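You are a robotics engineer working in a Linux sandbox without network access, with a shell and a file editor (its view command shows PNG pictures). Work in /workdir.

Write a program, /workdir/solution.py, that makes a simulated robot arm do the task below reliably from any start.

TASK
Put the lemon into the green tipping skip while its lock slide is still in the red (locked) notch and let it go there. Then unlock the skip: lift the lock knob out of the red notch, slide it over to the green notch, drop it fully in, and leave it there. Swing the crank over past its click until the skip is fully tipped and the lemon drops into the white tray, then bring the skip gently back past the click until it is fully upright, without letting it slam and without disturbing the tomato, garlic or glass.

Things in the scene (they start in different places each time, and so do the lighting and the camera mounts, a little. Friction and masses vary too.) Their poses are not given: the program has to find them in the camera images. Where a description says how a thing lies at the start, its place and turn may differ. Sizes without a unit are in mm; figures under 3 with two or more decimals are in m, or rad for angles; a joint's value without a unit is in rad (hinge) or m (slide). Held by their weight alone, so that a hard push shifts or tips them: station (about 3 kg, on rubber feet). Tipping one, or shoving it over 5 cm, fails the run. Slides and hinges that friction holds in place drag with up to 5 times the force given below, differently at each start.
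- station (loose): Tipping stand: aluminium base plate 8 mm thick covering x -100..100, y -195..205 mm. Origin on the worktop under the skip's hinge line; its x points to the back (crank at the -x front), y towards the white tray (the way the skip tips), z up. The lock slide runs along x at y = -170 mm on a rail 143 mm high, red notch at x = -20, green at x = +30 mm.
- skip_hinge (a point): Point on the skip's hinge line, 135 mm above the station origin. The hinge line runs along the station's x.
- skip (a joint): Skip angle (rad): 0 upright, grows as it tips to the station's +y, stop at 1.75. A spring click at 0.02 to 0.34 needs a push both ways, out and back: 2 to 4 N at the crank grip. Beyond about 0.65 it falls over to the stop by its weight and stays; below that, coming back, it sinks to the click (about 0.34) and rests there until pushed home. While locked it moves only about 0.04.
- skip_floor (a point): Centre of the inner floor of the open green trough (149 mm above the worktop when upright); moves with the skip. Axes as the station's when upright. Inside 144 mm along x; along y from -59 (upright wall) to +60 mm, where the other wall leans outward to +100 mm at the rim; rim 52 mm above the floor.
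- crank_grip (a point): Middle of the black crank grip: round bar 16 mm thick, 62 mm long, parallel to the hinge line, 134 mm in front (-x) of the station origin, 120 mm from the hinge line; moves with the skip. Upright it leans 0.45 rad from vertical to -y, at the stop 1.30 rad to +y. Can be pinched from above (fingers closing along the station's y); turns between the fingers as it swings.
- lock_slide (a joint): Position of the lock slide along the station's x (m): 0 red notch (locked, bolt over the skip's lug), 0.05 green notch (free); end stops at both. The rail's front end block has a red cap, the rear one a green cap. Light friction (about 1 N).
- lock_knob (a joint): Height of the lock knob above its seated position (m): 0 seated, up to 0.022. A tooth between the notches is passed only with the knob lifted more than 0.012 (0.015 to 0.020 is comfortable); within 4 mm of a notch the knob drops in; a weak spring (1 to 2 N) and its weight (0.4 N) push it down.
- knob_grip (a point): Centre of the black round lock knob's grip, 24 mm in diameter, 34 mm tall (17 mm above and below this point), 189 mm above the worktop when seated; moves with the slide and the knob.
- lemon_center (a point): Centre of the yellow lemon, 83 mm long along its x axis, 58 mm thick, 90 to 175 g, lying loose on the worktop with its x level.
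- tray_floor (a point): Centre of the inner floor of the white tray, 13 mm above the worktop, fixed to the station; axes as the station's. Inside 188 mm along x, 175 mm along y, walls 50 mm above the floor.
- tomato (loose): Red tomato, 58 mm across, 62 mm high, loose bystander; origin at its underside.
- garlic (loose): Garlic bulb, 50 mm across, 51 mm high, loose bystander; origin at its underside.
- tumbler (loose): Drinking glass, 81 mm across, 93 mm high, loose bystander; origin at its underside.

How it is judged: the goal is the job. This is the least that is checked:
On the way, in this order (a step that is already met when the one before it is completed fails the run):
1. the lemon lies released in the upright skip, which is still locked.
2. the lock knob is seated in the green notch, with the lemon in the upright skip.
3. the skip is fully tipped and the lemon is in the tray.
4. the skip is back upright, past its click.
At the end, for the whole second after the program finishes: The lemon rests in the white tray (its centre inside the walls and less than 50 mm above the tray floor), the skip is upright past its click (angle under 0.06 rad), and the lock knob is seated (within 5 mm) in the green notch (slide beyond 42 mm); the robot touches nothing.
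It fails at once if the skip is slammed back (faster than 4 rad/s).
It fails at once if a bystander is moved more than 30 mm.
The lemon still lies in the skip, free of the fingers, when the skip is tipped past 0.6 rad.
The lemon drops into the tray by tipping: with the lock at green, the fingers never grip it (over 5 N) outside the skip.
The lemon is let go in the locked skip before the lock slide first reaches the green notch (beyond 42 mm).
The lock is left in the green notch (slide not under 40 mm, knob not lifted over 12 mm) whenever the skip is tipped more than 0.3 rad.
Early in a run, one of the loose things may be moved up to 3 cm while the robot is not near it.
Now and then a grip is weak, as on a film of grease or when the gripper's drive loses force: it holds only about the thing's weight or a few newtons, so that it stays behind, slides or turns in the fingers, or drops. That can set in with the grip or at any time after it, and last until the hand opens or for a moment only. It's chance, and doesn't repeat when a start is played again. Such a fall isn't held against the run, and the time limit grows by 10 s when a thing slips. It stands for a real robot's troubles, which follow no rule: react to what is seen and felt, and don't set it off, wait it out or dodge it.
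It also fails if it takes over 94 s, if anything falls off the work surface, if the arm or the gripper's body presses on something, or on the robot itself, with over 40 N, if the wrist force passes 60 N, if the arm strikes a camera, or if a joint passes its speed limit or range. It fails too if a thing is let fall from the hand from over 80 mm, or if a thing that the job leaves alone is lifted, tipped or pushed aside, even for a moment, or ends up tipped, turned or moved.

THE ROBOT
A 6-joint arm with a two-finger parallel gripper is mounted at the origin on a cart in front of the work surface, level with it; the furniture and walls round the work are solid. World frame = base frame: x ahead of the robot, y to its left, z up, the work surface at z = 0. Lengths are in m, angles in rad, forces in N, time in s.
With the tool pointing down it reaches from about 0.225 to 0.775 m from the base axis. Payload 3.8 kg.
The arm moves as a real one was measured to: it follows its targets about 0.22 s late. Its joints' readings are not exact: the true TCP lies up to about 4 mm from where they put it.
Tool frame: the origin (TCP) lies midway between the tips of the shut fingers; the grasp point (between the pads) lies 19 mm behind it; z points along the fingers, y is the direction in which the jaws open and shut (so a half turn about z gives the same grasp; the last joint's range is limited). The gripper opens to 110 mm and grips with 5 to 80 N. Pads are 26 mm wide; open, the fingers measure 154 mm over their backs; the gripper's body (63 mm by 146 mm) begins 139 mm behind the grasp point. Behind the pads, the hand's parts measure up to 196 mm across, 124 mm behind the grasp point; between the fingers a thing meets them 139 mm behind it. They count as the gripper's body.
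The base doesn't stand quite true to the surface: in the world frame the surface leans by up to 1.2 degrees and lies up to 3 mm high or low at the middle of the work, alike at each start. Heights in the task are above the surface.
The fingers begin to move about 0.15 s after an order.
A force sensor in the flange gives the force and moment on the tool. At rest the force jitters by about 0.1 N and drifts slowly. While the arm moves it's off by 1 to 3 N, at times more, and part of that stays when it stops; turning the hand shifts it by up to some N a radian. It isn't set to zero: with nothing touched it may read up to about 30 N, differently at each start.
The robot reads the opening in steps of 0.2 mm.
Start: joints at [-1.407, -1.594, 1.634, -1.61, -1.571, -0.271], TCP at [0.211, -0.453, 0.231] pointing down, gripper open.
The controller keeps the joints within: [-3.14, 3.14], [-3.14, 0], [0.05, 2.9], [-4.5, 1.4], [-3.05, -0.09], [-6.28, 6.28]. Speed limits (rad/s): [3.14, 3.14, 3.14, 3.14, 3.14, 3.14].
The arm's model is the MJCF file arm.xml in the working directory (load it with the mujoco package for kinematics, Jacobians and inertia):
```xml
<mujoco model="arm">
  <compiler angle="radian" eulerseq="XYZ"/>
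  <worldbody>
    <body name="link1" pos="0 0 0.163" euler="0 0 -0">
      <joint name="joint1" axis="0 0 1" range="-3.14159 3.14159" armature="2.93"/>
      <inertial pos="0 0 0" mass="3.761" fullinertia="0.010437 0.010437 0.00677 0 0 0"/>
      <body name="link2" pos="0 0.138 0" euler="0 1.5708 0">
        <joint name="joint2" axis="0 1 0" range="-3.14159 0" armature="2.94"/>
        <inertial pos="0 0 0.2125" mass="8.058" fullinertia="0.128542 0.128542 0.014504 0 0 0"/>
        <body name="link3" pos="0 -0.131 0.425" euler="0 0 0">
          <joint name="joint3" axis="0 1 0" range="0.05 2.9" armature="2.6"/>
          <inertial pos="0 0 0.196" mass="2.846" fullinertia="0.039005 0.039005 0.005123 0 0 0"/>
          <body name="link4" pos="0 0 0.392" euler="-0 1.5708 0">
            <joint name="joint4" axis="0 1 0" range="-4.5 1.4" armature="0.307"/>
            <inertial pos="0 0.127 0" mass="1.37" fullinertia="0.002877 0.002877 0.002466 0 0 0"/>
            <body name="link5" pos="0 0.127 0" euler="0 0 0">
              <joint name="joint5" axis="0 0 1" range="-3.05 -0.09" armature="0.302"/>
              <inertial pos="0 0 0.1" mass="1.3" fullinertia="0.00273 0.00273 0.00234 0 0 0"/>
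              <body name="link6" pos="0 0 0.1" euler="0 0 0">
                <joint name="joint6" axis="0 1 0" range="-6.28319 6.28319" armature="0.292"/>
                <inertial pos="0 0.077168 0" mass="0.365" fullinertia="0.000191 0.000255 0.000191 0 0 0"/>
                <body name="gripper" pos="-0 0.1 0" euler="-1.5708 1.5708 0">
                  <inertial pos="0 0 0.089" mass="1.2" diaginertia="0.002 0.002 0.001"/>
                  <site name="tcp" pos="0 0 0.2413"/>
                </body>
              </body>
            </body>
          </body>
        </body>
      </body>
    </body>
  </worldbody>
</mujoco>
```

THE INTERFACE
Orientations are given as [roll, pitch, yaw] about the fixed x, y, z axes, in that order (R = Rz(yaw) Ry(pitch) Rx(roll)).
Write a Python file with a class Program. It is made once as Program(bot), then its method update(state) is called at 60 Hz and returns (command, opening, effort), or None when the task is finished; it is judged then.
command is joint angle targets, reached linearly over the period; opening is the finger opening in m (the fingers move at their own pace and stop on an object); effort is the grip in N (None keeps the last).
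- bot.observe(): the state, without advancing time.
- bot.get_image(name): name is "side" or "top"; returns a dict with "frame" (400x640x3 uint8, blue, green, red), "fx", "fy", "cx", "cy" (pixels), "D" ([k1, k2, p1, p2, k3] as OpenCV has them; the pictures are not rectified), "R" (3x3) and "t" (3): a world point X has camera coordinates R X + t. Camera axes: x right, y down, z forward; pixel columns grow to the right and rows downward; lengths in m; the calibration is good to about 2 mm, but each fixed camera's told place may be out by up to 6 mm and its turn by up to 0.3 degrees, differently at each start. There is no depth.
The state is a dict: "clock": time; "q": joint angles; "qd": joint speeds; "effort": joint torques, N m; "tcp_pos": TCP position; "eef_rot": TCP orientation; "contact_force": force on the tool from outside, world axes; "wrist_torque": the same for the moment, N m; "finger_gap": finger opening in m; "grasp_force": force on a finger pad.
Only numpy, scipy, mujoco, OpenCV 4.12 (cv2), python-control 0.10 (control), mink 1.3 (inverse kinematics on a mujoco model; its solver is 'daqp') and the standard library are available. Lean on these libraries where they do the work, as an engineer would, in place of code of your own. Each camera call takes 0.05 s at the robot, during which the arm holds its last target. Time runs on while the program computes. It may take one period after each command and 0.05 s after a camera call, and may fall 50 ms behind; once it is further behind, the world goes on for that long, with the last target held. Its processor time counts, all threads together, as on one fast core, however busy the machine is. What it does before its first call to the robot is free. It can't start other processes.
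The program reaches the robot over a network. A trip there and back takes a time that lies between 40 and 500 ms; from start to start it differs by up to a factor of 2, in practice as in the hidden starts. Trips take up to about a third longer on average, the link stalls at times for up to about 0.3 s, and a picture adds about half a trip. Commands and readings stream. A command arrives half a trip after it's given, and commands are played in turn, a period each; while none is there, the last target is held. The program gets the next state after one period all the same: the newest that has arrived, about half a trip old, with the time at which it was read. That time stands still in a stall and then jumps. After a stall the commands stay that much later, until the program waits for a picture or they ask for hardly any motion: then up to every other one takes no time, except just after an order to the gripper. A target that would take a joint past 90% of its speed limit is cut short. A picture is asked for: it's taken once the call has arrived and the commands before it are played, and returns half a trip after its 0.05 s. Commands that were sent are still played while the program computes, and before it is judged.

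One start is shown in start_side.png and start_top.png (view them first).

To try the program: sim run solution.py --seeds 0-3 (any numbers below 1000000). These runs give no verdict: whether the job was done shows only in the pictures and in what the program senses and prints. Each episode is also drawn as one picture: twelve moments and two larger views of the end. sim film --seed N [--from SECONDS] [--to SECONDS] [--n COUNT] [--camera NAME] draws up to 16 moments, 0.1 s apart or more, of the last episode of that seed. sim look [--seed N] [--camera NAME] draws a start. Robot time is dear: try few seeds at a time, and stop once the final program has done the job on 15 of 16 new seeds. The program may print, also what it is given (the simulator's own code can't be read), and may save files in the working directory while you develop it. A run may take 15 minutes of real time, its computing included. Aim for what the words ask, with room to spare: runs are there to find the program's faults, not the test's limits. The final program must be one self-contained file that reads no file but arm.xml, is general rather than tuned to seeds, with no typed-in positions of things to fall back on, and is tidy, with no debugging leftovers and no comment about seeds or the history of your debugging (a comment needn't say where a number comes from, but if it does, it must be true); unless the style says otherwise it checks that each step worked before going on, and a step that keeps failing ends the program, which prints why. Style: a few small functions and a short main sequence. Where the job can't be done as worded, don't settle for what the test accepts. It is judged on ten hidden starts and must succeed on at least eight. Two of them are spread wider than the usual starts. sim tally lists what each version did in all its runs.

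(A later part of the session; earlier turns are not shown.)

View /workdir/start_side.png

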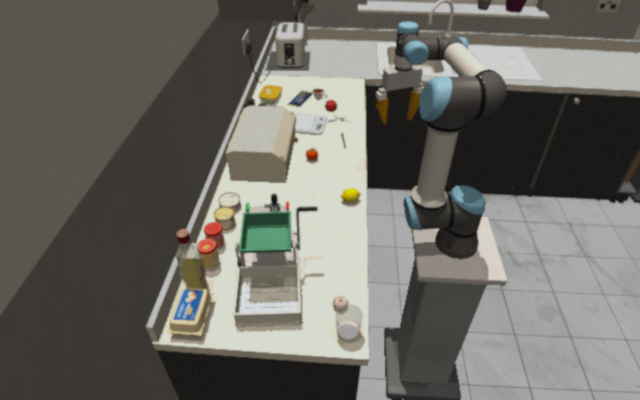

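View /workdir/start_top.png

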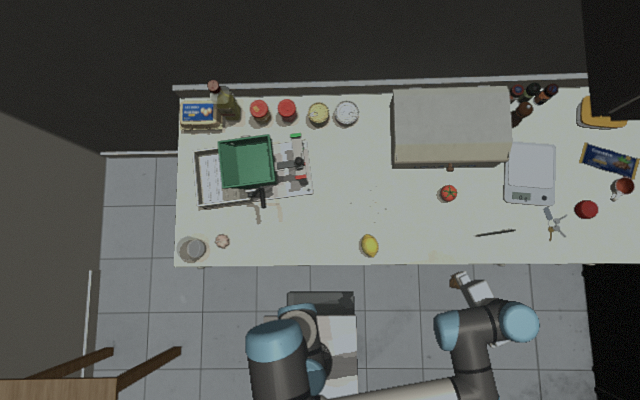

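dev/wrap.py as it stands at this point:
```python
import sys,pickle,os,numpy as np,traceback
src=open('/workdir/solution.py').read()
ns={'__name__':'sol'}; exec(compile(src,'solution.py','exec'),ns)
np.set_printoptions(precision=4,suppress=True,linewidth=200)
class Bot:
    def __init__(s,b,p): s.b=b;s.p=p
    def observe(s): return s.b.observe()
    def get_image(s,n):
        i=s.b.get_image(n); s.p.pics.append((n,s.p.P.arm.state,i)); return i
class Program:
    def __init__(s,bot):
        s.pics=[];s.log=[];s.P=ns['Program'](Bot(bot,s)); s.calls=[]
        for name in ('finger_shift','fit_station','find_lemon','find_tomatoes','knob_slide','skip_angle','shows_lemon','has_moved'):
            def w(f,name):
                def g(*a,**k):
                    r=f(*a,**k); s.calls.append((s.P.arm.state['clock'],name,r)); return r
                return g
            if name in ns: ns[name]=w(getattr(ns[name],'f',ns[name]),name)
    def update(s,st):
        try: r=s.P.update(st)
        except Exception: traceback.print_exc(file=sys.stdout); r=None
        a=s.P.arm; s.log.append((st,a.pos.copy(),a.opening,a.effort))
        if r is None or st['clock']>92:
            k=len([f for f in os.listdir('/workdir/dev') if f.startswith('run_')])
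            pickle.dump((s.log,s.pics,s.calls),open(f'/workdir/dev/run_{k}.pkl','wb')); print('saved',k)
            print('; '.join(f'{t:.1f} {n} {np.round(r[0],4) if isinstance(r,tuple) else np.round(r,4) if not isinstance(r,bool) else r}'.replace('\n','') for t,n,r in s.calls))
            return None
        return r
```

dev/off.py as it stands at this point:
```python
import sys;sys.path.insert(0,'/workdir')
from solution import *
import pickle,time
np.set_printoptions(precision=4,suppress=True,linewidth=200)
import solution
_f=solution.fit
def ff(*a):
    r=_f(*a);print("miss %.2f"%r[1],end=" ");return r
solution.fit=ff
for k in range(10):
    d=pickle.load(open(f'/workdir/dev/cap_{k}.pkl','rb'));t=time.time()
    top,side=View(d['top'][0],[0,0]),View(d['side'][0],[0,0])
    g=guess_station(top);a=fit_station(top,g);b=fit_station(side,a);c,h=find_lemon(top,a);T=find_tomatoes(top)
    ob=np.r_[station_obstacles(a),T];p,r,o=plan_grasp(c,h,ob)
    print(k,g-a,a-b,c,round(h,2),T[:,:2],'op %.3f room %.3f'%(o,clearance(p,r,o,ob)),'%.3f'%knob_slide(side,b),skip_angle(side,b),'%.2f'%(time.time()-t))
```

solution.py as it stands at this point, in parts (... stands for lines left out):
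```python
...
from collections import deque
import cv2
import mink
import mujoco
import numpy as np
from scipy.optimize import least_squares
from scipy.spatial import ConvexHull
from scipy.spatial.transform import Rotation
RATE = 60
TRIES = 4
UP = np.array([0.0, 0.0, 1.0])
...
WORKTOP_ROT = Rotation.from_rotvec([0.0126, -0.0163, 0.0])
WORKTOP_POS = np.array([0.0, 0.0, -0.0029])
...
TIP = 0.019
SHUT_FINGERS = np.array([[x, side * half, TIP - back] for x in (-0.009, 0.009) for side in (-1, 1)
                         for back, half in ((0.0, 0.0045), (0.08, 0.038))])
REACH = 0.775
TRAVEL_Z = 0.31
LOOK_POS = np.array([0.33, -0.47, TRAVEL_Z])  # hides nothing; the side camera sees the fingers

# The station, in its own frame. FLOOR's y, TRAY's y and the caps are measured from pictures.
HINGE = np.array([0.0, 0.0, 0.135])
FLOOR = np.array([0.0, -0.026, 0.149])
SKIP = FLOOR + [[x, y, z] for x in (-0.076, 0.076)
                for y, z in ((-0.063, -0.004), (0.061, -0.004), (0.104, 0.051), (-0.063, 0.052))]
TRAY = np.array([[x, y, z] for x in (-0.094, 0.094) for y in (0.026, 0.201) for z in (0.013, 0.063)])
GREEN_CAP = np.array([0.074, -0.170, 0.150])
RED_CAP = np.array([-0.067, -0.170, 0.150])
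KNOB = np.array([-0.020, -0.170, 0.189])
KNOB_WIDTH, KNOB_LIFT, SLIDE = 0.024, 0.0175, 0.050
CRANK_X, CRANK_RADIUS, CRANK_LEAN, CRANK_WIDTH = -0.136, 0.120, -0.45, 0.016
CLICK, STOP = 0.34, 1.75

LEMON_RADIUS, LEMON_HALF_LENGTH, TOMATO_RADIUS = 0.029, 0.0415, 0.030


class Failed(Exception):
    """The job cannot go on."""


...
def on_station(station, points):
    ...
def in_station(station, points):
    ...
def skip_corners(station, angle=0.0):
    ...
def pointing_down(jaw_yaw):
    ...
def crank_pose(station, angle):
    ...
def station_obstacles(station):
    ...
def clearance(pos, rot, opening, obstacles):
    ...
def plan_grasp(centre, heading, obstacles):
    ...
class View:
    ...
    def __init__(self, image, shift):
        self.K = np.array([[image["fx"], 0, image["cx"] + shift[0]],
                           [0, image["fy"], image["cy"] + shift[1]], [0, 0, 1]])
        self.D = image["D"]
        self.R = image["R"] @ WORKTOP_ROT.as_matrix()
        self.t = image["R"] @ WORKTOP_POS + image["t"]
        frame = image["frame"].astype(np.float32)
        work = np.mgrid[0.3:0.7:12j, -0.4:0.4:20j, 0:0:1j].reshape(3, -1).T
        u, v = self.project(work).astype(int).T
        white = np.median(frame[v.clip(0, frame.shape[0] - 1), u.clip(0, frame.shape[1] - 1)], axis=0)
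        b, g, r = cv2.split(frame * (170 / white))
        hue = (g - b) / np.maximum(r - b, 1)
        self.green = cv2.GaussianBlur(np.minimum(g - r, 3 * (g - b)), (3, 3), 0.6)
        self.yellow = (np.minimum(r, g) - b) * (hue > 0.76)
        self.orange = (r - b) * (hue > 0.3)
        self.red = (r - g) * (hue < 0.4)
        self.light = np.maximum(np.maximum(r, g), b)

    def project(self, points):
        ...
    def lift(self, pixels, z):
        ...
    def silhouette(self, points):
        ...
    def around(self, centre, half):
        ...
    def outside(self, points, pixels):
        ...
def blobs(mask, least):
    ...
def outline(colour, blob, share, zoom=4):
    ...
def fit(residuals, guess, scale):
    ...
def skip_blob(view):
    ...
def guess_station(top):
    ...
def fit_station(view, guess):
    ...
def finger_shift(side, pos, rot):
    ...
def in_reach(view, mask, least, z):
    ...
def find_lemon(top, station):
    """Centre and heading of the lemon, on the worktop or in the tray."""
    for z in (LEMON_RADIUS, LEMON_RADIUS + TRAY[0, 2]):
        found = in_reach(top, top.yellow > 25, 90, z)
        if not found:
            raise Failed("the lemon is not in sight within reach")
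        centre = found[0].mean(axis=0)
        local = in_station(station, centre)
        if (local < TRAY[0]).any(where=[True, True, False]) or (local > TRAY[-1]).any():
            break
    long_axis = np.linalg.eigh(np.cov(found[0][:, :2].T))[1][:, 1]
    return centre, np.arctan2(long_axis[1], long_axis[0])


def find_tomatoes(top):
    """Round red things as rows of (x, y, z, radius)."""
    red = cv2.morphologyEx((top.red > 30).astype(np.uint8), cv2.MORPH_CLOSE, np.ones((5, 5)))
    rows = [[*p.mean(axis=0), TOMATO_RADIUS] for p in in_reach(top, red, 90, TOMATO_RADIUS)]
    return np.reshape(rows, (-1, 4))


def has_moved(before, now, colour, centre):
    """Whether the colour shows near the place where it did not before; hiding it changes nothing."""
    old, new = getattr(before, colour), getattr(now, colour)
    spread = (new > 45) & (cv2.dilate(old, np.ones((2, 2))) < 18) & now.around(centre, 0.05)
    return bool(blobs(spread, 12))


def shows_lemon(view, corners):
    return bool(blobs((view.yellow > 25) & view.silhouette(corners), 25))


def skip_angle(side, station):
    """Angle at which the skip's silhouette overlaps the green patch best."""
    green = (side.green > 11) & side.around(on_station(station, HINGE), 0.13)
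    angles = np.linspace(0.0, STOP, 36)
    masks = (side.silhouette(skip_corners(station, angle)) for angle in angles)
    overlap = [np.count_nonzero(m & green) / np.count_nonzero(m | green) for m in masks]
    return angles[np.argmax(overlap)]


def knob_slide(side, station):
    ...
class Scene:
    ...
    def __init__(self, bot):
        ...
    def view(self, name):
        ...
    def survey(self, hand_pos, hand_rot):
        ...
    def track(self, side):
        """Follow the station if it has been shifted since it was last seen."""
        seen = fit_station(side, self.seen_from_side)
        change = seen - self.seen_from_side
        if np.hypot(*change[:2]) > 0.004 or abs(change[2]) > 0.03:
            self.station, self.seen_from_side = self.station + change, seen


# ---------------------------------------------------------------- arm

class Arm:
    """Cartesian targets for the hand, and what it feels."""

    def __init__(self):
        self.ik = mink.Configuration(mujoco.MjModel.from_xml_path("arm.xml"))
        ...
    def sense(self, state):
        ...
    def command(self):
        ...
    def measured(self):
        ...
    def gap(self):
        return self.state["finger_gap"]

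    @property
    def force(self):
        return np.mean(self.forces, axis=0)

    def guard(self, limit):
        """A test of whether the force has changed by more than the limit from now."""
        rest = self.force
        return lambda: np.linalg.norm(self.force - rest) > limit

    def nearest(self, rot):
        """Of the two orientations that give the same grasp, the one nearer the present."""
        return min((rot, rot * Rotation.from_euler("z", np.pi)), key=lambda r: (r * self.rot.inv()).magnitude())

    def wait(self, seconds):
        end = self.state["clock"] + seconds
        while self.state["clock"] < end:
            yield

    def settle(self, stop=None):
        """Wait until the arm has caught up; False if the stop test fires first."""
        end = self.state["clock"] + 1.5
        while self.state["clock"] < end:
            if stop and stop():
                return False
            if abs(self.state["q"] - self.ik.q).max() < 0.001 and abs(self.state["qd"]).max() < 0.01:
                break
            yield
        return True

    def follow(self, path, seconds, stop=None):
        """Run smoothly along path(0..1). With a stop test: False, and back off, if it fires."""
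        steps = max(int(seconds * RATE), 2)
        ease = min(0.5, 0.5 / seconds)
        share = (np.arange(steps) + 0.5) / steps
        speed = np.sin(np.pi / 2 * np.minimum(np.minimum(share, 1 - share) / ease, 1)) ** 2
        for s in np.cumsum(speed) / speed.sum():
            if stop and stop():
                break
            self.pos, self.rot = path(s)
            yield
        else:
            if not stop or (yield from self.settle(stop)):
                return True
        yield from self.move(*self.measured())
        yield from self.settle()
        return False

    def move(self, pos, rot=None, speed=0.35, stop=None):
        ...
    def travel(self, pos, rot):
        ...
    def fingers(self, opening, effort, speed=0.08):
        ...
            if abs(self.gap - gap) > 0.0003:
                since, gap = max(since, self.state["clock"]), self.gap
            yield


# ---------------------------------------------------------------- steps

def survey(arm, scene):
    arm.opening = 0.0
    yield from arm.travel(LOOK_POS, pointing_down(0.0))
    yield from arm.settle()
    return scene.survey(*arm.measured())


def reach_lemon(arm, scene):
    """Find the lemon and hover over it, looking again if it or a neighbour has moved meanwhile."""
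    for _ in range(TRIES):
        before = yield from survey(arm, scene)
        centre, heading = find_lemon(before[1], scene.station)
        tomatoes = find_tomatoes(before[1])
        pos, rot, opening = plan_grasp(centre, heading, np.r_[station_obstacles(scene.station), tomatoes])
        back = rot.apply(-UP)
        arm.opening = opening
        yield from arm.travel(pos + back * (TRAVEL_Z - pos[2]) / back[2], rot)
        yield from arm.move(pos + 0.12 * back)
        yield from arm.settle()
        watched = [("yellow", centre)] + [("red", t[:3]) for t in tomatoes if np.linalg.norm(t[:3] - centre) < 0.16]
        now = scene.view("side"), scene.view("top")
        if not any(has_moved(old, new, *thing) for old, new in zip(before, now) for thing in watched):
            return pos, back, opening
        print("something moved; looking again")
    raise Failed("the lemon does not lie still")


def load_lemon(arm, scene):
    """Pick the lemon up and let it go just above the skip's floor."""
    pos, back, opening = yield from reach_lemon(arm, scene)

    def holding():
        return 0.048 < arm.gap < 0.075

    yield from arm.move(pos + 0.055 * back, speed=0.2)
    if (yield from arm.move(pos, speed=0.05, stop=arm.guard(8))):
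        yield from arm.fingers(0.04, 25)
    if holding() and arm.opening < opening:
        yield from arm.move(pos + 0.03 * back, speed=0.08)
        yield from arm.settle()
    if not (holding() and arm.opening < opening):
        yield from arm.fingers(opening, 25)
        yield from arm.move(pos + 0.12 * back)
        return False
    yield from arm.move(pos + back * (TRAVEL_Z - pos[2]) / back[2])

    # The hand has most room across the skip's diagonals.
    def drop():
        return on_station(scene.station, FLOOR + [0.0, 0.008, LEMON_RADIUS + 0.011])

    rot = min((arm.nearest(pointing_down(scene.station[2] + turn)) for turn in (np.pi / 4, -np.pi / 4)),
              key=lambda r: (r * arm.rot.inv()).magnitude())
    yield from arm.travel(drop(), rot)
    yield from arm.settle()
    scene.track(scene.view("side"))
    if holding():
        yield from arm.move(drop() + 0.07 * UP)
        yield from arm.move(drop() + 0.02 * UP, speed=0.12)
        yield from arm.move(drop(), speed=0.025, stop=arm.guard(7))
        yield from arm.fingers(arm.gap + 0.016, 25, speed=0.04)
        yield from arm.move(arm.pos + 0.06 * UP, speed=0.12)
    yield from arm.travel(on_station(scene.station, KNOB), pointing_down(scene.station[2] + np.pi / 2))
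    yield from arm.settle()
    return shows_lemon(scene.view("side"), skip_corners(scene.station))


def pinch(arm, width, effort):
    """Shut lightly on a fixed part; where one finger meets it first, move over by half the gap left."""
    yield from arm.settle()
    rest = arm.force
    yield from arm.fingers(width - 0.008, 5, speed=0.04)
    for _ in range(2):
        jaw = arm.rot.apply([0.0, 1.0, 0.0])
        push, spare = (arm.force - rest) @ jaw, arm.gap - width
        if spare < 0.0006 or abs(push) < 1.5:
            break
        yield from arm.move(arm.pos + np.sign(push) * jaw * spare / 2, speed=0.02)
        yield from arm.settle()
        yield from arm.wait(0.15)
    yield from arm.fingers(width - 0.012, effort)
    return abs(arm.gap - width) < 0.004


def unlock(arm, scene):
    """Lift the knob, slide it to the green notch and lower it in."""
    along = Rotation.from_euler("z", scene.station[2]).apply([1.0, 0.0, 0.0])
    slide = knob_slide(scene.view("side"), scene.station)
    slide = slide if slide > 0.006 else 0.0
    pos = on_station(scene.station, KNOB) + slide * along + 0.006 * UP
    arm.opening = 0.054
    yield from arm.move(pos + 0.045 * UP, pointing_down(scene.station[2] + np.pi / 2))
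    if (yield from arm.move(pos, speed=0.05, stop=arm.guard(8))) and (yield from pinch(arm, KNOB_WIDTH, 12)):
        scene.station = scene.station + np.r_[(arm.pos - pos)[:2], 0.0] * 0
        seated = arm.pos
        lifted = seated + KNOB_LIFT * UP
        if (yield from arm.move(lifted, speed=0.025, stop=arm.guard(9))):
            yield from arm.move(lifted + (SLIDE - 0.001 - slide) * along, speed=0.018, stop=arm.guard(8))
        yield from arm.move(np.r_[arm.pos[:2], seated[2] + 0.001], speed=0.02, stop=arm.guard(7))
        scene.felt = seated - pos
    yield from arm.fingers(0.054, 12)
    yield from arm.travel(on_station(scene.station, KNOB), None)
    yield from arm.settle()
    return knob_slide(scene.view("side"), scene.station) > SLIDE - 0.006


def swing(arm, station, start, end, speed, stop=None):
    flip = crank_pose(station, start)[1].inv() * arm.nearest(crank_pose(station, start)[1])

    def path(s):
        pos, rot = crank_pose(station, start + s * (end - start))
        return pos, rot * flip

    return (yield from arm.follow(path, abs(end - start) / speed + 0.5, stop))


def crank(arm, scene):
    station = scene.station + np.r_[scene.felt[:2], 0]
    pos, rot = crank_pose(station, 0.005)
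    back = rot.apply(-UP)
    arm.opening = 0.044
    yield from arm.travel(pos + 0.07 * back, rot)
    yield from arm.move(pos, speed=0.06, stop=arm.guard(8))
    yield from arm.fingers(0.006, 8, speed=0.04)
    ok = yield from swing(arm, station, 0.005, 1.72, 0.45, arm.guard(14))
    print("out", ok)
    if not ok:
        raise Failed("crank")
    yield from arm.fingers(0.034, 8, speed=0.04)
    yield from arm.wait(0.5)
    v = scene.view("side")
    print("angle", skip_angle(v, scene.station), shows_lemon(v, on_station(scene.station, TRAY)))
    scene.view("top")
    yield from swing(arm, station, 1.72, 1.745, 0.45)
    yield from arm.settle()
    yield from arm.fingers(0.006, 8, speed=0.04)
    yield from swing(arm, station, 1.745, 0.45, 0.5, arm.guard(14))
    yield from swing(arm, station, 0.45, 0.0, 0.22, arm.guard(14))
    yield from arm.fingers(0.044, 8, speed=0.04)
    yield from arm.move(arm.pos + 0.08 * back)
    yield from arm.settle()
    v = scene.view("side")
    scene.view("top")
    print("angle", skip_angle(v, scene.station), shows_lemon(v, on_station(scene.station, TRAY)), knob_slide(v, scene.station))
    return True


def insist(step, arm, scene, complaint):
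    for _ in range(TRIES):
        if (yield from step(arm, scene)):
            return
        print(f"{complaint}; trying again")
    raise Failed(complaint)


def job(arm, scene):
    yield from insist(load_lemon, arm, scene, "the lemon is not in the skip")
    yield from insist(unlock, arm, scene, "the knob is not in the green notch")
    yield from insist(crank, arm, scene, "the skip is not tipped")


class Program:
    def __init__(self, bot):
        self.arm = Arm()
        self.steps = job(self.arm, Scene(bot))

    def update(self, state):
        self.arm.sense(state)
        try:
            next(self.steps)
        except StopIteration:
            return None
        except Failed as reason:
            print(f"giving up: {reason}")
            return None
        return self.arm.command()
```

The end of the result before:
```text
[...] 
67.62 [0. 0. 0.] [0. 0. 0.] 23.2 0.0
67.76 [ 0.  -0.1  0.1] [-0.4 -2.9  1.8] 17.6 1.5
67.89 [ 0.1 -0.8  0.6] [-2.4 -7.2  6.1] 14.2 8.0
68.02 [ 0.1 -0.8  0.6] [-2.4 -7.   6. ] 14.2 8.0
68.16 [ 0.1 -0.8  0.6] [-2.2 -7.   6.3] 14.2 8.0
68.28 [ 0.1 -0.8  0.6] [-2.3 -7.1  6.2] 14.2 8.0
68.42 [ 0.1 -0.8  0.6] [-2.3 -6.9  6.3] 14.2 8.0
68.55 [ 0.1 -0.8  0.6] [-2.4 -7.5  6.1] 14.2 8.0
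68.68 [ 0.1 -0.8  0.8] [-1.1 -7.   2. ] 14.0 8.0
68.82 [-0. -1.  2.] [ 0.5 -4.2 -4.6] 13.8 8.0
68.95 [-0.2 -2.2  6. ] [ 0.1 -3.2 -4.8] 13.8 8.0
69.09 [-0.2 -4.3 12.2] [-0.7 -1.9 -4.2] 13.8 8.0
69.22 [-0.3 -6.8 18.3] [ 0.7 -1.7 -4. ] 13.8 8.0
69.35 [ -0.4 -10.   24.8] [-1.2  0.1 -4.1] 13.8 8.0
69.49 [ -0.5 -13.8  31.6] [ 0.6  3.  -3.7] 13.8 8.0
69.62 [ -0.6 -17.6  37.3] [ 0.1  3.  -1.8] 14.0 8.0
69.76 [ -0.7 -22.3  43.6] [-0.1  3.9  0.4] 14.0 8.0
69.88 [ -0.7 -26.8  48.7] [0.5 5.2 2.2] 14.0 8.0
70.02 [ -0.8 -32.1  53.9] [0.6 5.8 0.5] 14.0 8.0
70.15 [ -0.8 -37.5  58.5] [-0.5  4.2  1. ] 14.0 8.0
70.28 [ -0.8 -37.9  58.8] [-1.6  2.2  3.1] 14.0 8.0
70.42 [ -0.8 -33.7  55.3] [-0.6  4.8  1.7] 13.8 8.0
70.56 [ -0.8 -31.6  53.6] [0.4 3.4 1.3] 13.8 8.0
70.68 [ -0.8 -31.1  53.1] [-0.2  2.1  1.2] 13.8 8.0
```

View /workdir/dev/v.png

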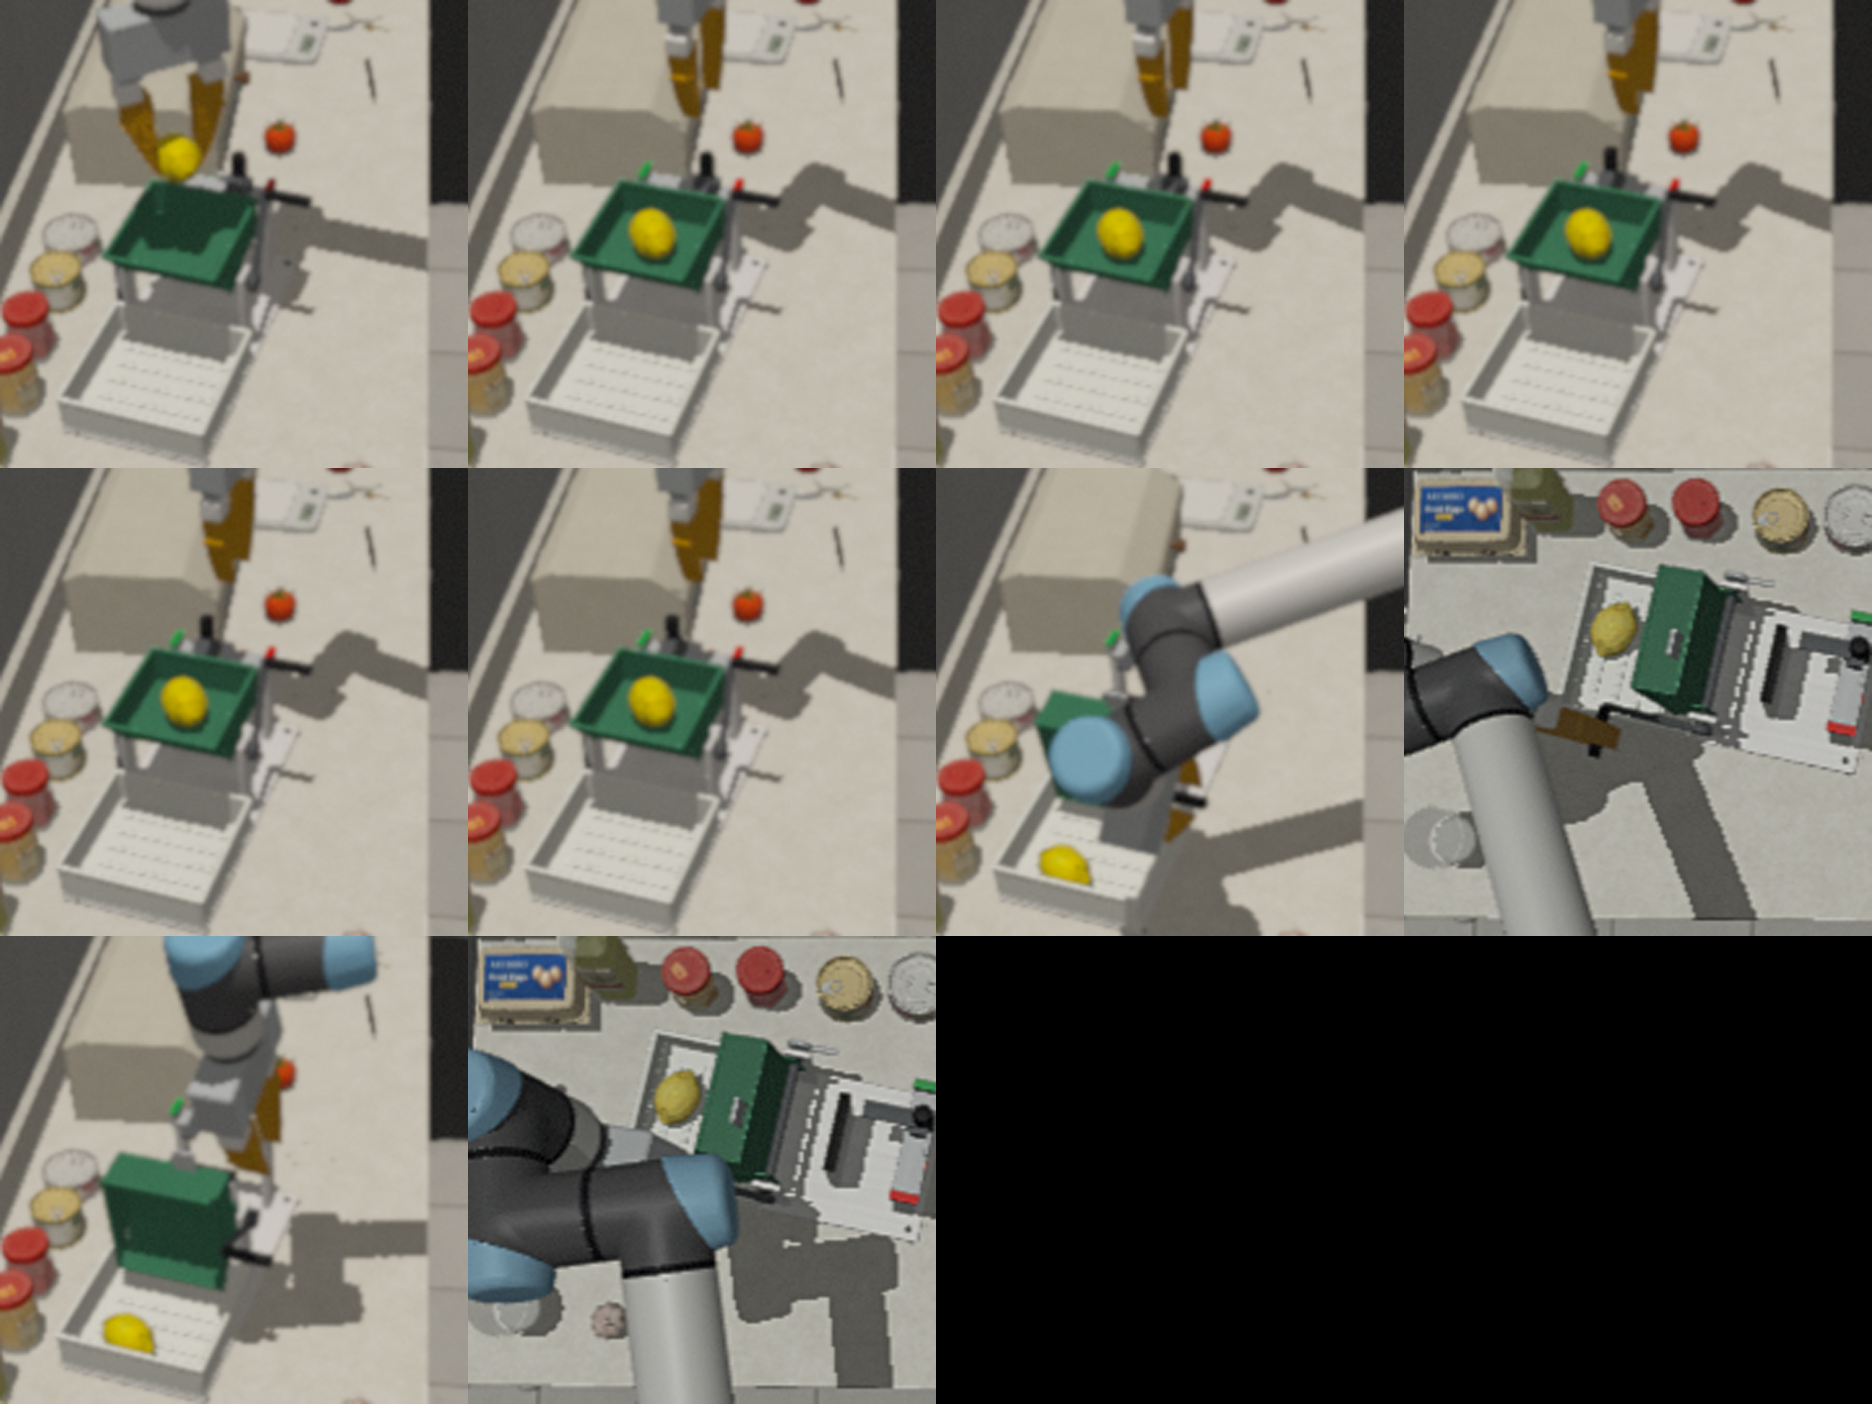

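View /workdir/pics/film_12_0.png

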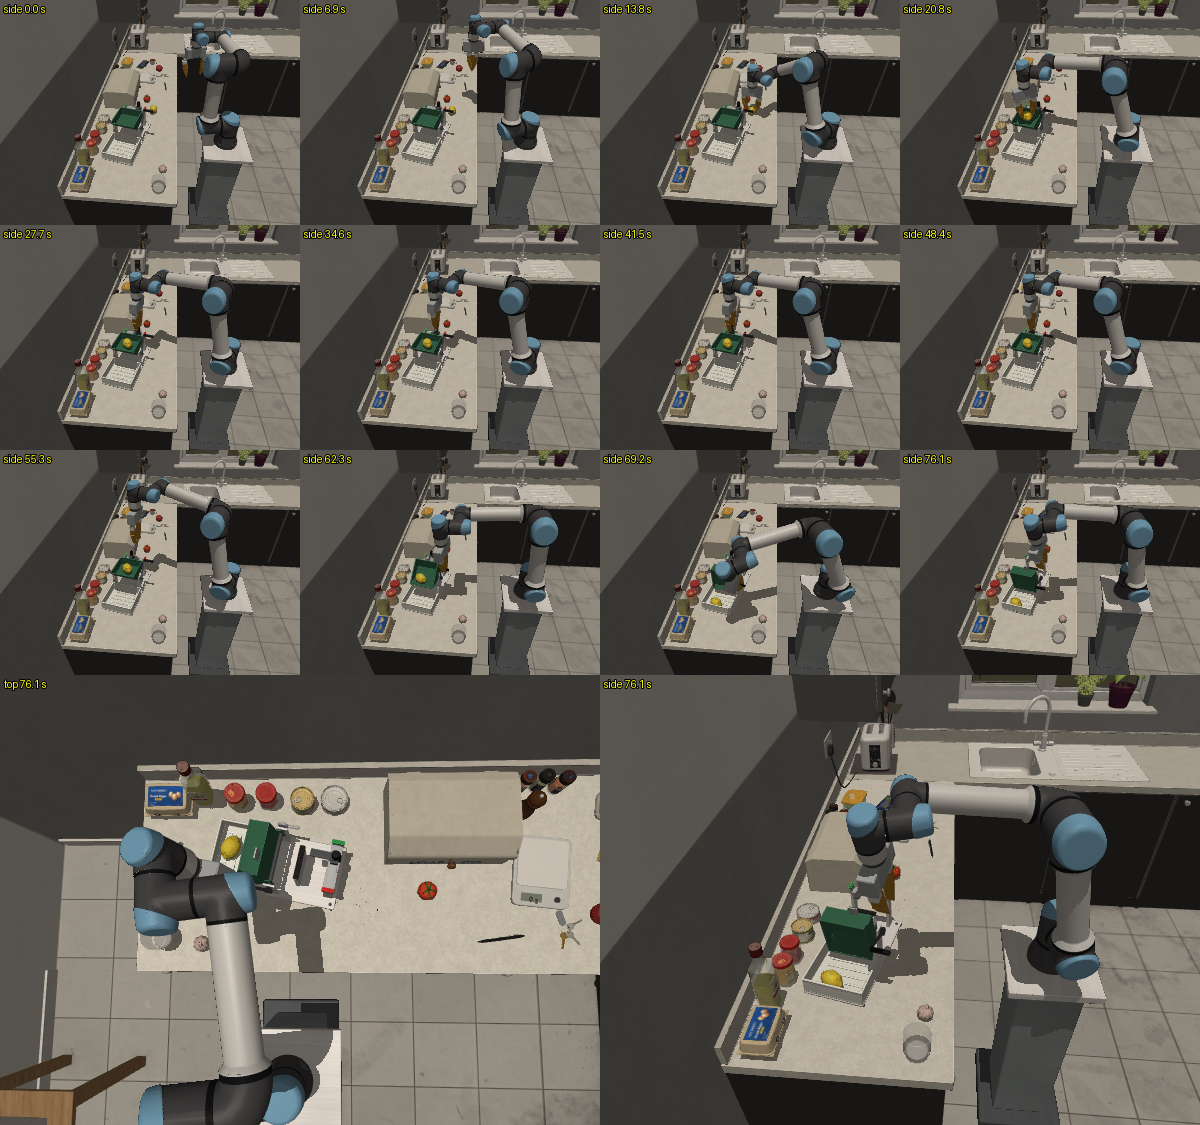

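```bash
cd /workdir; python - <<'E'
s=open('solution.py').read()
def between(a,b,new):
    global s
    i=s.index(a); j=s.index(b,i) if b else len(s); s=s[:i]+new+s[j:]
s=s.replace('''RED_CAP = np.array([-0.067, -0.170, 0.150])
''','').replace("TRAY's y and the caps are","TRAY's y and the cap are")
between('KNOB_WIDTH, KNOB_LIFT','LEMON_RADIUS, LEMON','''KNOB_LIFT, SLIDE = 0.0175, 0.050
CRANK_X, CRANK_RADIUS, CRANK_LEAN = -0.136, 0.120, -0.45
KNOB_GAP, CRANK_GAP = 0.0224, 0.014  # finger gaps on these parts; the pads give a little
HOME, AT_CLICK, NEAR_STOP, STOP = 0.005, 0.38, 1.70, 1.75  # skip angles

''')
s=s.replace("self.orange = (r - b) * (hue > 0.3)\n        self.red = (r - g) * (hue < 0.4)","self.orange = (r - b) * (hue > 0.33)\n        self.red = (r - g) * (hue <= 0.33)")
between('def has_moved','def shows_lemon','''def has_moved(before, now, colour, centre, half):
    """Whether the colour shows near the place where it did not before; hiding it changes nothing."""
    old, new = getattr(before, colour), getattr(now, colour)
    return bool(blobs((new > 30) & (old < 12) & now.around(centre, half), 14))


''')
between('def skip_angle','# ---------------------------------------------------------------- arm','''def skip_angle(views, station):
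    """Angle whose silhouettes best explain the green seen; the arm may hide some of it."""
    angles = np.linspace(0.0, STOP, 36)
    misfit = np.zeros(len(angles))
    for view in views:
        green = (view.green > 11) & view.around(on_station(station, HINGE), 0.13)
        for i, angle in enumerate(angles):
            mask = view.silhouette(skip_corners(station, angle))
            misfit[i] += 3 * np.count_nonzero(green & ~mask) + np.count_nonzero(mask & ~green)
    return angles[np.argmin(misfit)]


def find_knob(side, station):
    """Slide and lift at which the black knob stands out best from what is beside and above it."""
    heights, across = (0.002, 0.008, 0.014, 0.020), (-0.006, 0.0, 0.006)
    pairs = [[[x * 0.008, 0, z], [x * 0.016, 0, z]] for x in (-1, 1) for z in heights]
    pairs += [[[x, 0, 0.021], [x, 0, 0.033]] for x in across]
    slide, lift = np.mgrid[-0.008:0.058:0.001, -0.008:0.024:0.001].reshape(2, -1)
    places = side.project(on_station(station, KNOB + np.c_[slide, 0 * slide, lift]))
    middle = KNOB + [SLIDE / 2, 0, 0]
    probes = side.project(on_station(station, middle + np.reshape(pairs, (-1, 3))))
    pixels = places[:, None] + probes - side.project(on_station(station, middle))
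    light = np.log(10 + cv2.remap(side.light, pixels.astype(np.float32), None, cv2.INTER_LINEAR))
    best = np.argmax((light[:, 1::2] - 1.5 * light[:, ::2]).sum(axis=1))
    return np.array([slide[best], lift[best]])


class Scene:
    """The cameras, corrected to agree with the arm, and what is known of the station."""

    def __init__(self, bot):
        self.bot = bot
        self.shift = {"side": np.zeros(2), "top": np.zeros(2)}
        self.station = self.side_station = None  # best estimate; as the side camera sees it
        self.felt = np.zeros(3)  # correction to the estimate, from touching the knob
        self.locked_knob = None  # find_knob's reading for the red notch

    def view(self, name):
        return View(self.bot.get_image(name), self.shift[name])

    def views(self):
        return self.view("side"), self.view("top")

    def survey(self, hand_pos, hand_rot):
        """Align the side camera on the fingers and the top one on the skip; return both views."""
        images = {name: self.bot.get_image(name) for name in self.shift}
        self.shift["side"] = finger_shift(View(images["side"], np.zeros(2)), hand_pos, hand_rot)
        side, top = View(images["side"], self.shift["side"]), View(images["top"], np.zeros(2))
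        top_station = fit_station(top, guess_station(top))
        self.side_station = fit_station(side, top_station)
        self.station = top_station + [0.85, 0.6, 0.25] * (self.side_station - top_station)
        seen, expected = top.project([on_station(pose, FLOOR) for pose in (top_station, self.station)])
        self.shift["top"] = seen - expected
        return side, View(images["top"], self.shift["top"])

    def track(self):
        """Follow the station if it has been shifted since it was last seen; return the view."""
        side = self.view("side")
        seen = fit_station(side, self.side_station)
        change = seen - self.side_station
        if np.hypot(*change[:2]) > 0.004 or abs(change[2]) > 0.03:
            self.station, self.side_station = self.station + change, seen
        return side

    def knob(self):
        """The knob's slide and lift, counted from where it sat before it was touched."""
        reading = find_knob(self.track(), self.side_station)
        if self.locked_knob is None:
            self.locked_knob = reading
        return reading - self.locked_knob


''')
between('    def guard(self','    def nearest','''    def guard(self, limit, axes=np.eye(3)):
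        """A test of whether the force (along the axes) has changed from now by more than the limit."""
        rest = self.force
        return lambda: np.linalg.norm(axes @ (self.force - rest)) > limit

''')
between('    def settle(self','    def follow','''    def settle(self, stop=None):
        """Wait until the arm has caught up or rests under load; False if the stop test fires first."""
        start = self.state["clock"]
        while (waited := self.state["clock"] - start) < 1.5:
            if stop and stop():
                return False
            behind = abs(self.state["q"] - self.ik.q).max()
            if behind < (0.001 if waited < 0.55 else 0.006) and abs(self.state["qd"]).max() < 0.012:
                break
            yield
        return True

''')
between('def survey(arm, scene)','class Program','''def reach_lemon(arm, scene):
    """Find the lemon and hover over it, looking again if it or a neighbour has moved meanwhile."""
    for _ in range(3):
        arm.opening = 0.0
        yield from arm.travel(LOOK_POS, pointing_down(0.0))
        yield from arm.settle()
        before = scene.survey(*arm.measured())
        centre, heading = find_lemon(before[1], scene.station)
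        tomatoes = find_tomatoes(before[1])
        pos, rot, arm.opening = plan_grasp(centre, heading, np.r_[station_obstacles(scene.station), tomatoes])
        back = rot.apply(-UP)
        yield from arm.travel(pos + back * (TRAVEL_Z - pos[2]) / back[2], rot)
        yield from arm.move(pos + 0.12 * back)
        yield from arm.settle()
        watched = [("yellow", centre, 0.05), ("green", on_station(scene.station, FLOOR), 0.12)]
        watched += [("red", t[:3], 0.04) for t in tomatoes if np.linalg.norm(t[:3] - centre) < 0.17]
        if not any(has_moved(old, new, *thing) for old, new in zip(before, scene.views()) for thing in watched):
            break
        print("something has moved; looking again")
    return pos


def holds_lemon(arm):
    return 0.045 < arm.gap < 0.072


def pick_lemon(arm, scene):
    """Grip the lemon and lift it; set it down again if the grip turns out weak."""
    pos = yield from reach_lemon(arm, scene)
    back, opening = arm.rot.apply(-UP), arm.opening
    yield from arm.move(pos + 0.055 * back, speed=0.2)
    if (yield from arm.move(pos, speed=0.05, stop=arm.guard(8))):
        yield from arm.fingers(0.035, 25)
        gap = arm.gap

        def slipping():
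            return not holds_lemon(arm) or arm.gap < gap - 0.003 or arm.state["grasp_force"] < 10

        if (yield from arm.move(pos + 0.025 * back, speed=0.08, stop=slipping)):
            if (yield from arm.move(pos + back * (TRAVEL_Z - pos[2]) / back[2], stop=slipping)):
                return True
        if holds_lemon(arm) and arm.pos[2] > pos[2] + 0.04:
            yield from arm.move(pos + 0.035 * back, speed=0.2)
        if holds_lemon(arm):
            yield from arm.move(pos + 0.004 * back, speed=0.03, stop=arm.guard(6))
    yield from arm.fingers(opening, 25)
    yield from arm.move(arm.pos + 0.08 * back)
    return False


def load_lemon(arm, scene):
    """Let the lemon go just above the skip's floor, and see that it lies there."""
    yield from insist(pick_lemon, arm, scene, "the lemon is not in the hand")
    spot = FLOOR + [0.0, 0.008, LEMON_RADIUS + 0.009]
    diagonals = [arm.nearest(pointing_down(scene.station[2] + turn)) for turn in (np.pi / 4, -np.pi / 4)]
    rot = min(diagonals, key=lambda r: (r * arm.rot.inv()).magnitude())  # most room for the fingers
    yield from arm.travel(on_station(scene.station, spot), rot)
    yield from arm.settle()
    scene.track()
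    if holds_lemon(arm):
        pos = on_station(scene.station, spot)
        yield from arm.move(pos + 0.08 * UP)
        yield from arm.move(pos + 0.022 * UP, speed=0.12)
        yield from arm.move(pos, speed=0.025, stop=arm.guard(7))
        yield from arm.fingers(arm.gap + 0.016, 25, speed=0.04)
        yield from arm.move(arm.pos + 0.05 * UP, speed=0.12)
    yield from arm.travel(on_station(scene.station, KNOB), pointing_down(scene.station[2] + np.pi / 2))
    yield from arm.settle()
    return shows_lemon(scene.view("side"), skip_corners(scene.side_station))


def centre_on_knob(arm):
    """Shut lightly, and give way to the finger that meets the knob first."""
    rest, jaw = arm.force, arm.rot.apply([0.0, 1.0, 0.0])
    yield from arm.fingers(KNOB_GAP - 0.008, 5, speed=0.04)
    for _ in range(3):
        push, spare = (arm.force - rest) @ jaw, max(arm.gap - KNOB_GAP, 0.0)
        if abs(push) < 2.0:
            break
        bent = (arm.measured()[0] - arm.pos) @ jaw
        yield from arm.move(arm.pos + jaw * (bent + np.sign(push) * spare / 2), speed=0.02)
        yield from arm.wait(0.55)


def shift_knob(arm, along, slide, lift):
    """With the knob in the fingers: lift it, slide it to the end stop and lower it."""
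    def lost():
        return abs(arm.gap - KNOB_GAP) > 0.003

    held, blocked = arm.guard(9), arm.guard(7.5, along)
    seated_z = arm.pos[2] - lift
    if not (yield from arm.move(arm.pos + (KNOB_LIFT - lift) * UP, speed=0.025, stop=lambda: lost() or held())):
        return
    end = arm.pos + (SLIDE + 0.0012 - slide) * along
    yield from arm.move(end, speed=0.018, stop=lambda: lost() or blocked())
    reached = arm.measured()[0]
    if not lost() and (end - reached) @ along < 0.004:
        yield from arm.move(np.r_[reached[:2], seated_z + 0.0005], speed=0.02, stop=arm.guard(9))


def unlock(arm, scene):
    """Take the knob from wherever it is to the green notch, and see that it sits there."""
    slide, lift = scene.knob()
    lift = 0.012 if lift > 0.006 else 0.0  # let go between the notches, it rests on the tooth
    along = on_station((0, 0, scene.station[2]), [1.0, 0.0, 0.0])
    pos = on_station(scene.station + scene.felt, KNOB + [slide, 0.0, lift + 0.006])
    arm.opening = 0.054
    yield from arm.move(pos + 0.04 * UP, pointing_down(scene.station[2] + np.pi / 2))
    if (yield from arm.move(pos, speed=0.05, stop=arm.guard(8))):
        yield from centre_on_knob(arm)
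        yield from arm.fingers(KNOB_GAP - 0.012, 14)
        if abs(arm.gap - KNOB_GAP) < 0.003:
            scene.felt[:2] += (arm.pos - pos)[:2]
            yield from shift_knob(arm, along, slide, lift)
    yield from arm.fingers(0.054, 14)
    yield from arm.move(np.r_[arm.pos[:2], TRAVEL_Z])
    yield from arm.settle()
    slide, lift = scene.knob()
    return slide > SLIDE - 0.005 and lift < 0.005


def swing(arm, station, start, end, speed, stop):
    rot = crank_pose(station, start)[1]
    flip = rot.inv() * arm.nearest(rot)

    def path(s):
        pos, rot = crank_pose(station, start + s * (end - start))
        return pos, rot * flip

    return (yield from arm.follow(path, abs(end - start) / speed + 0.5, stop))


def hand_angle(arm, station):
    """The skip angle that puts the crank grip where the hand is."""
    _, y, z = in_station(station, arm.pos) - HINGE
    return np.arctan2(y, z) - CRANK_LEAN


def leave_crank(arm):
    yield from arm.move(arm.pos + arm.rot.apply(-0.07 * UP), speed=0.15)
    yield from arm.settle()


def reach_crank(arm, station, angle):
    pos, rot = crank_pose(station, angle)
    above = pos + rot.apply(-0.05 * UP)
    arm.opening = 0.044
    yield from arm.travel(above, rot)
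    yield from arm.move(above)
    return (yield from arm.move(pos, speed=0.06, stop=arm.guard(8)))


def turn_crank(arm, station, legs):
    """Pinch the crank, swing it through the legs (angle, speed) and open the fingers round it.

    If the grip gives or the crank jams, it is let go only where the skip rests by itself.
    """
    jammed = arm.guard(20)

    def trouble():
        return jammed() or abs(arm.gap - CRANK_GAP) > 0.003

    yield from arm.fingers(0.004, 8, speed=0.04)
    done = not trouble()
    for angle, speed in legs if done else ():
        done = yield from swing(arm, station, hand_angle(arm, station), angle, speed, trouble)
        if not done:
            now = hand_angle(arm, station)
            rest = min((HOME, AT_CLICK, NEAR_STOP), key=lambda a: abs(a - now))
            yield from swing(arm, station, now, rest, 0.3, arm.guard(20))
            break
    yield from arm.fingers(0.044, 8, speed=0.05)
    return done


def tip_skip(arm, scene):
    """Swing the skip over; its weight lays it the last bit on to the stop."""
    station = scene.station + scene.felt
    angle = np.clip(skip_angle(scene.views(), scene.station), HOME, NEAR_STOP)
    angle = angle if angle > 0.12 else HOME
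    if (yield from reach_crank(arm, station, angle)) and (yield from turn_crank(arm, station, [(NEAR_STOP, 0.42)])):
        yield from arm.wait(0.5)
        return True
    yield from leave_crank(arm)
    return False


def right_skip(arm, scene):
    """Bring the skip back, slowly through the click, and see that it is upright."""
    station = scene.station + scene.felt
    ready = np.linalg.norm(arm.pos - crank_pose(station, NEAR_STOP)[0]) < 0.005
    if not ready:
        angle = np.clip(skip_angle(scene.views(), scene.station), HOME, NEAR_STOP)
        ready = yield from reach_crank(arm, station, angle)
    legs = [(0.45, 0.5)] if hand_angle(arm, station) > 0.5 else []
    done = ready and (yield from turn_crank(arm, station, legs + [(HOME, 0.2)]))
    yield from leave_crank(arm)
    return done and skip_angle(scene.views(), scene.station) < 0.12


def empty_skip(arm, scene):
    yield from insist(tip_skip, arm, scene, "the skip is not fully tipped")
    yield from insist(right_skip, arm, scene, "the skip is not upright")
    side = scene.view("side")
    if shows_lemon(side, skip_corners(scene.side_station)):
        return False
    if not shows_lemon(side, on_station(scene.side_station, TRAY)):
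        raise Failed("the lemon left the skip but is not seen in the tray")
    return True


def insist(step, arm, scene, complaint):
    for _ in range(TRIES):
        if (yield from step(arm, scene)):
            return
        print(complaint)
    raise Failed(f"{complaint} after {TRIES} tries")


def job(arm, scene):
    yield from insist(load_lemon, arm, scene, "the lemon is not in the skip")
    yield from insist(unlock, arm, scene, "the knob is not seated in the green notch")
    yield from insist(empty_skip, arm, scene, "the lemon is still in the skip")
    print("done: lemon in the tray, skip upright, knob in the green notch")


''')
open('solution.py','w').write(s)
E
sed -i "s/'knob_slide'/'find_knob'/; s/; '.join(f'{t:.1f}/; '.join(f'{t:.1f}/; s/for t,n,r in s.calls))/for t,n,r in s.calls if not (n=='has_moved' and not r)))/" dev/wrap.py
sed -i "s/'%.3f'%knob_slide(side,b),skip_angle(side,b)/find_knob(side,b),skip_angle([side,top],a)/" dev/off.py; python dev/off.py | cut -d' ' -f5- | sed 's/.*op/op/'
python - <<'E'
from solution import *
import pickle,time
log,pics,calls=pickle.load(open('dev/run_0.pkl','rb'))
st=np.array([0.6526,0.0339,-0.204])
for n,s,i in pics[8:]:
    if n=='side': v=View(i,[.98,1.98]);t=time.time(); print(s['clock'],find_knob(v,st),time.time()-t,skip_angle([v],st),time.time()-t)
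E
```

```text
op 0.086 room 0.089 [-0.005 -0.008] 0.1 0.09
op 0.086 room 0.039 [ 0.002 -0.008] 0.0 0.08
op 0.086 room 0.044 [-0.005 -0.008] 0.15000000000000002 0.07
op 0.086 room 0.026 [-0.005 -0.008] 0.0 0.07
op 0.086 room 0.053 [-0.004 -0.008] 0.0 0.08
op 0.086 room 0.118 [-0.004 -0.008] 0.0 0.08
op 0.086 room 0.069 [-0.002 -0.008] 0.0 0.07
op 0.086 room 0.020 [-0.003 -0.008] 0.0 0.06
op 0.086 room 0.131 [ 0.001 -0.008] 0.0 0.07
op 0.086 room 0.107 [-0.007 -0.008] 0.0 0.07
18.6583 [-0.005 -0.008] 0.002804279327392578 0.0 0.008022308349609375
25.6833 [-0.005 -0.008] 0.002240419387817383 0.0 0.007758378982543945
25.6833 [-0.005 -0.008] 0.0021538734436035156 0.0 0.008263587951660156
43.2167 [ 0.046 -0.008] 0.002062559127807617 0.0 0.009751319885253906
43.2167 [ 0.046 -0.008] 0.0021195411682128906 0.0 0.00820612907409668
55.6417 [ 0.05  -0.008] 0.002317190170288086 0.0 0.00886082649230957
66.05 [ 0.055 -0.008] 0.002092599868774414 0.0 0.008305549621582031
74.275 [-0.008 -0.008] 0.0018239021301269531 1.6500000000000001 0.007328987121582031
```

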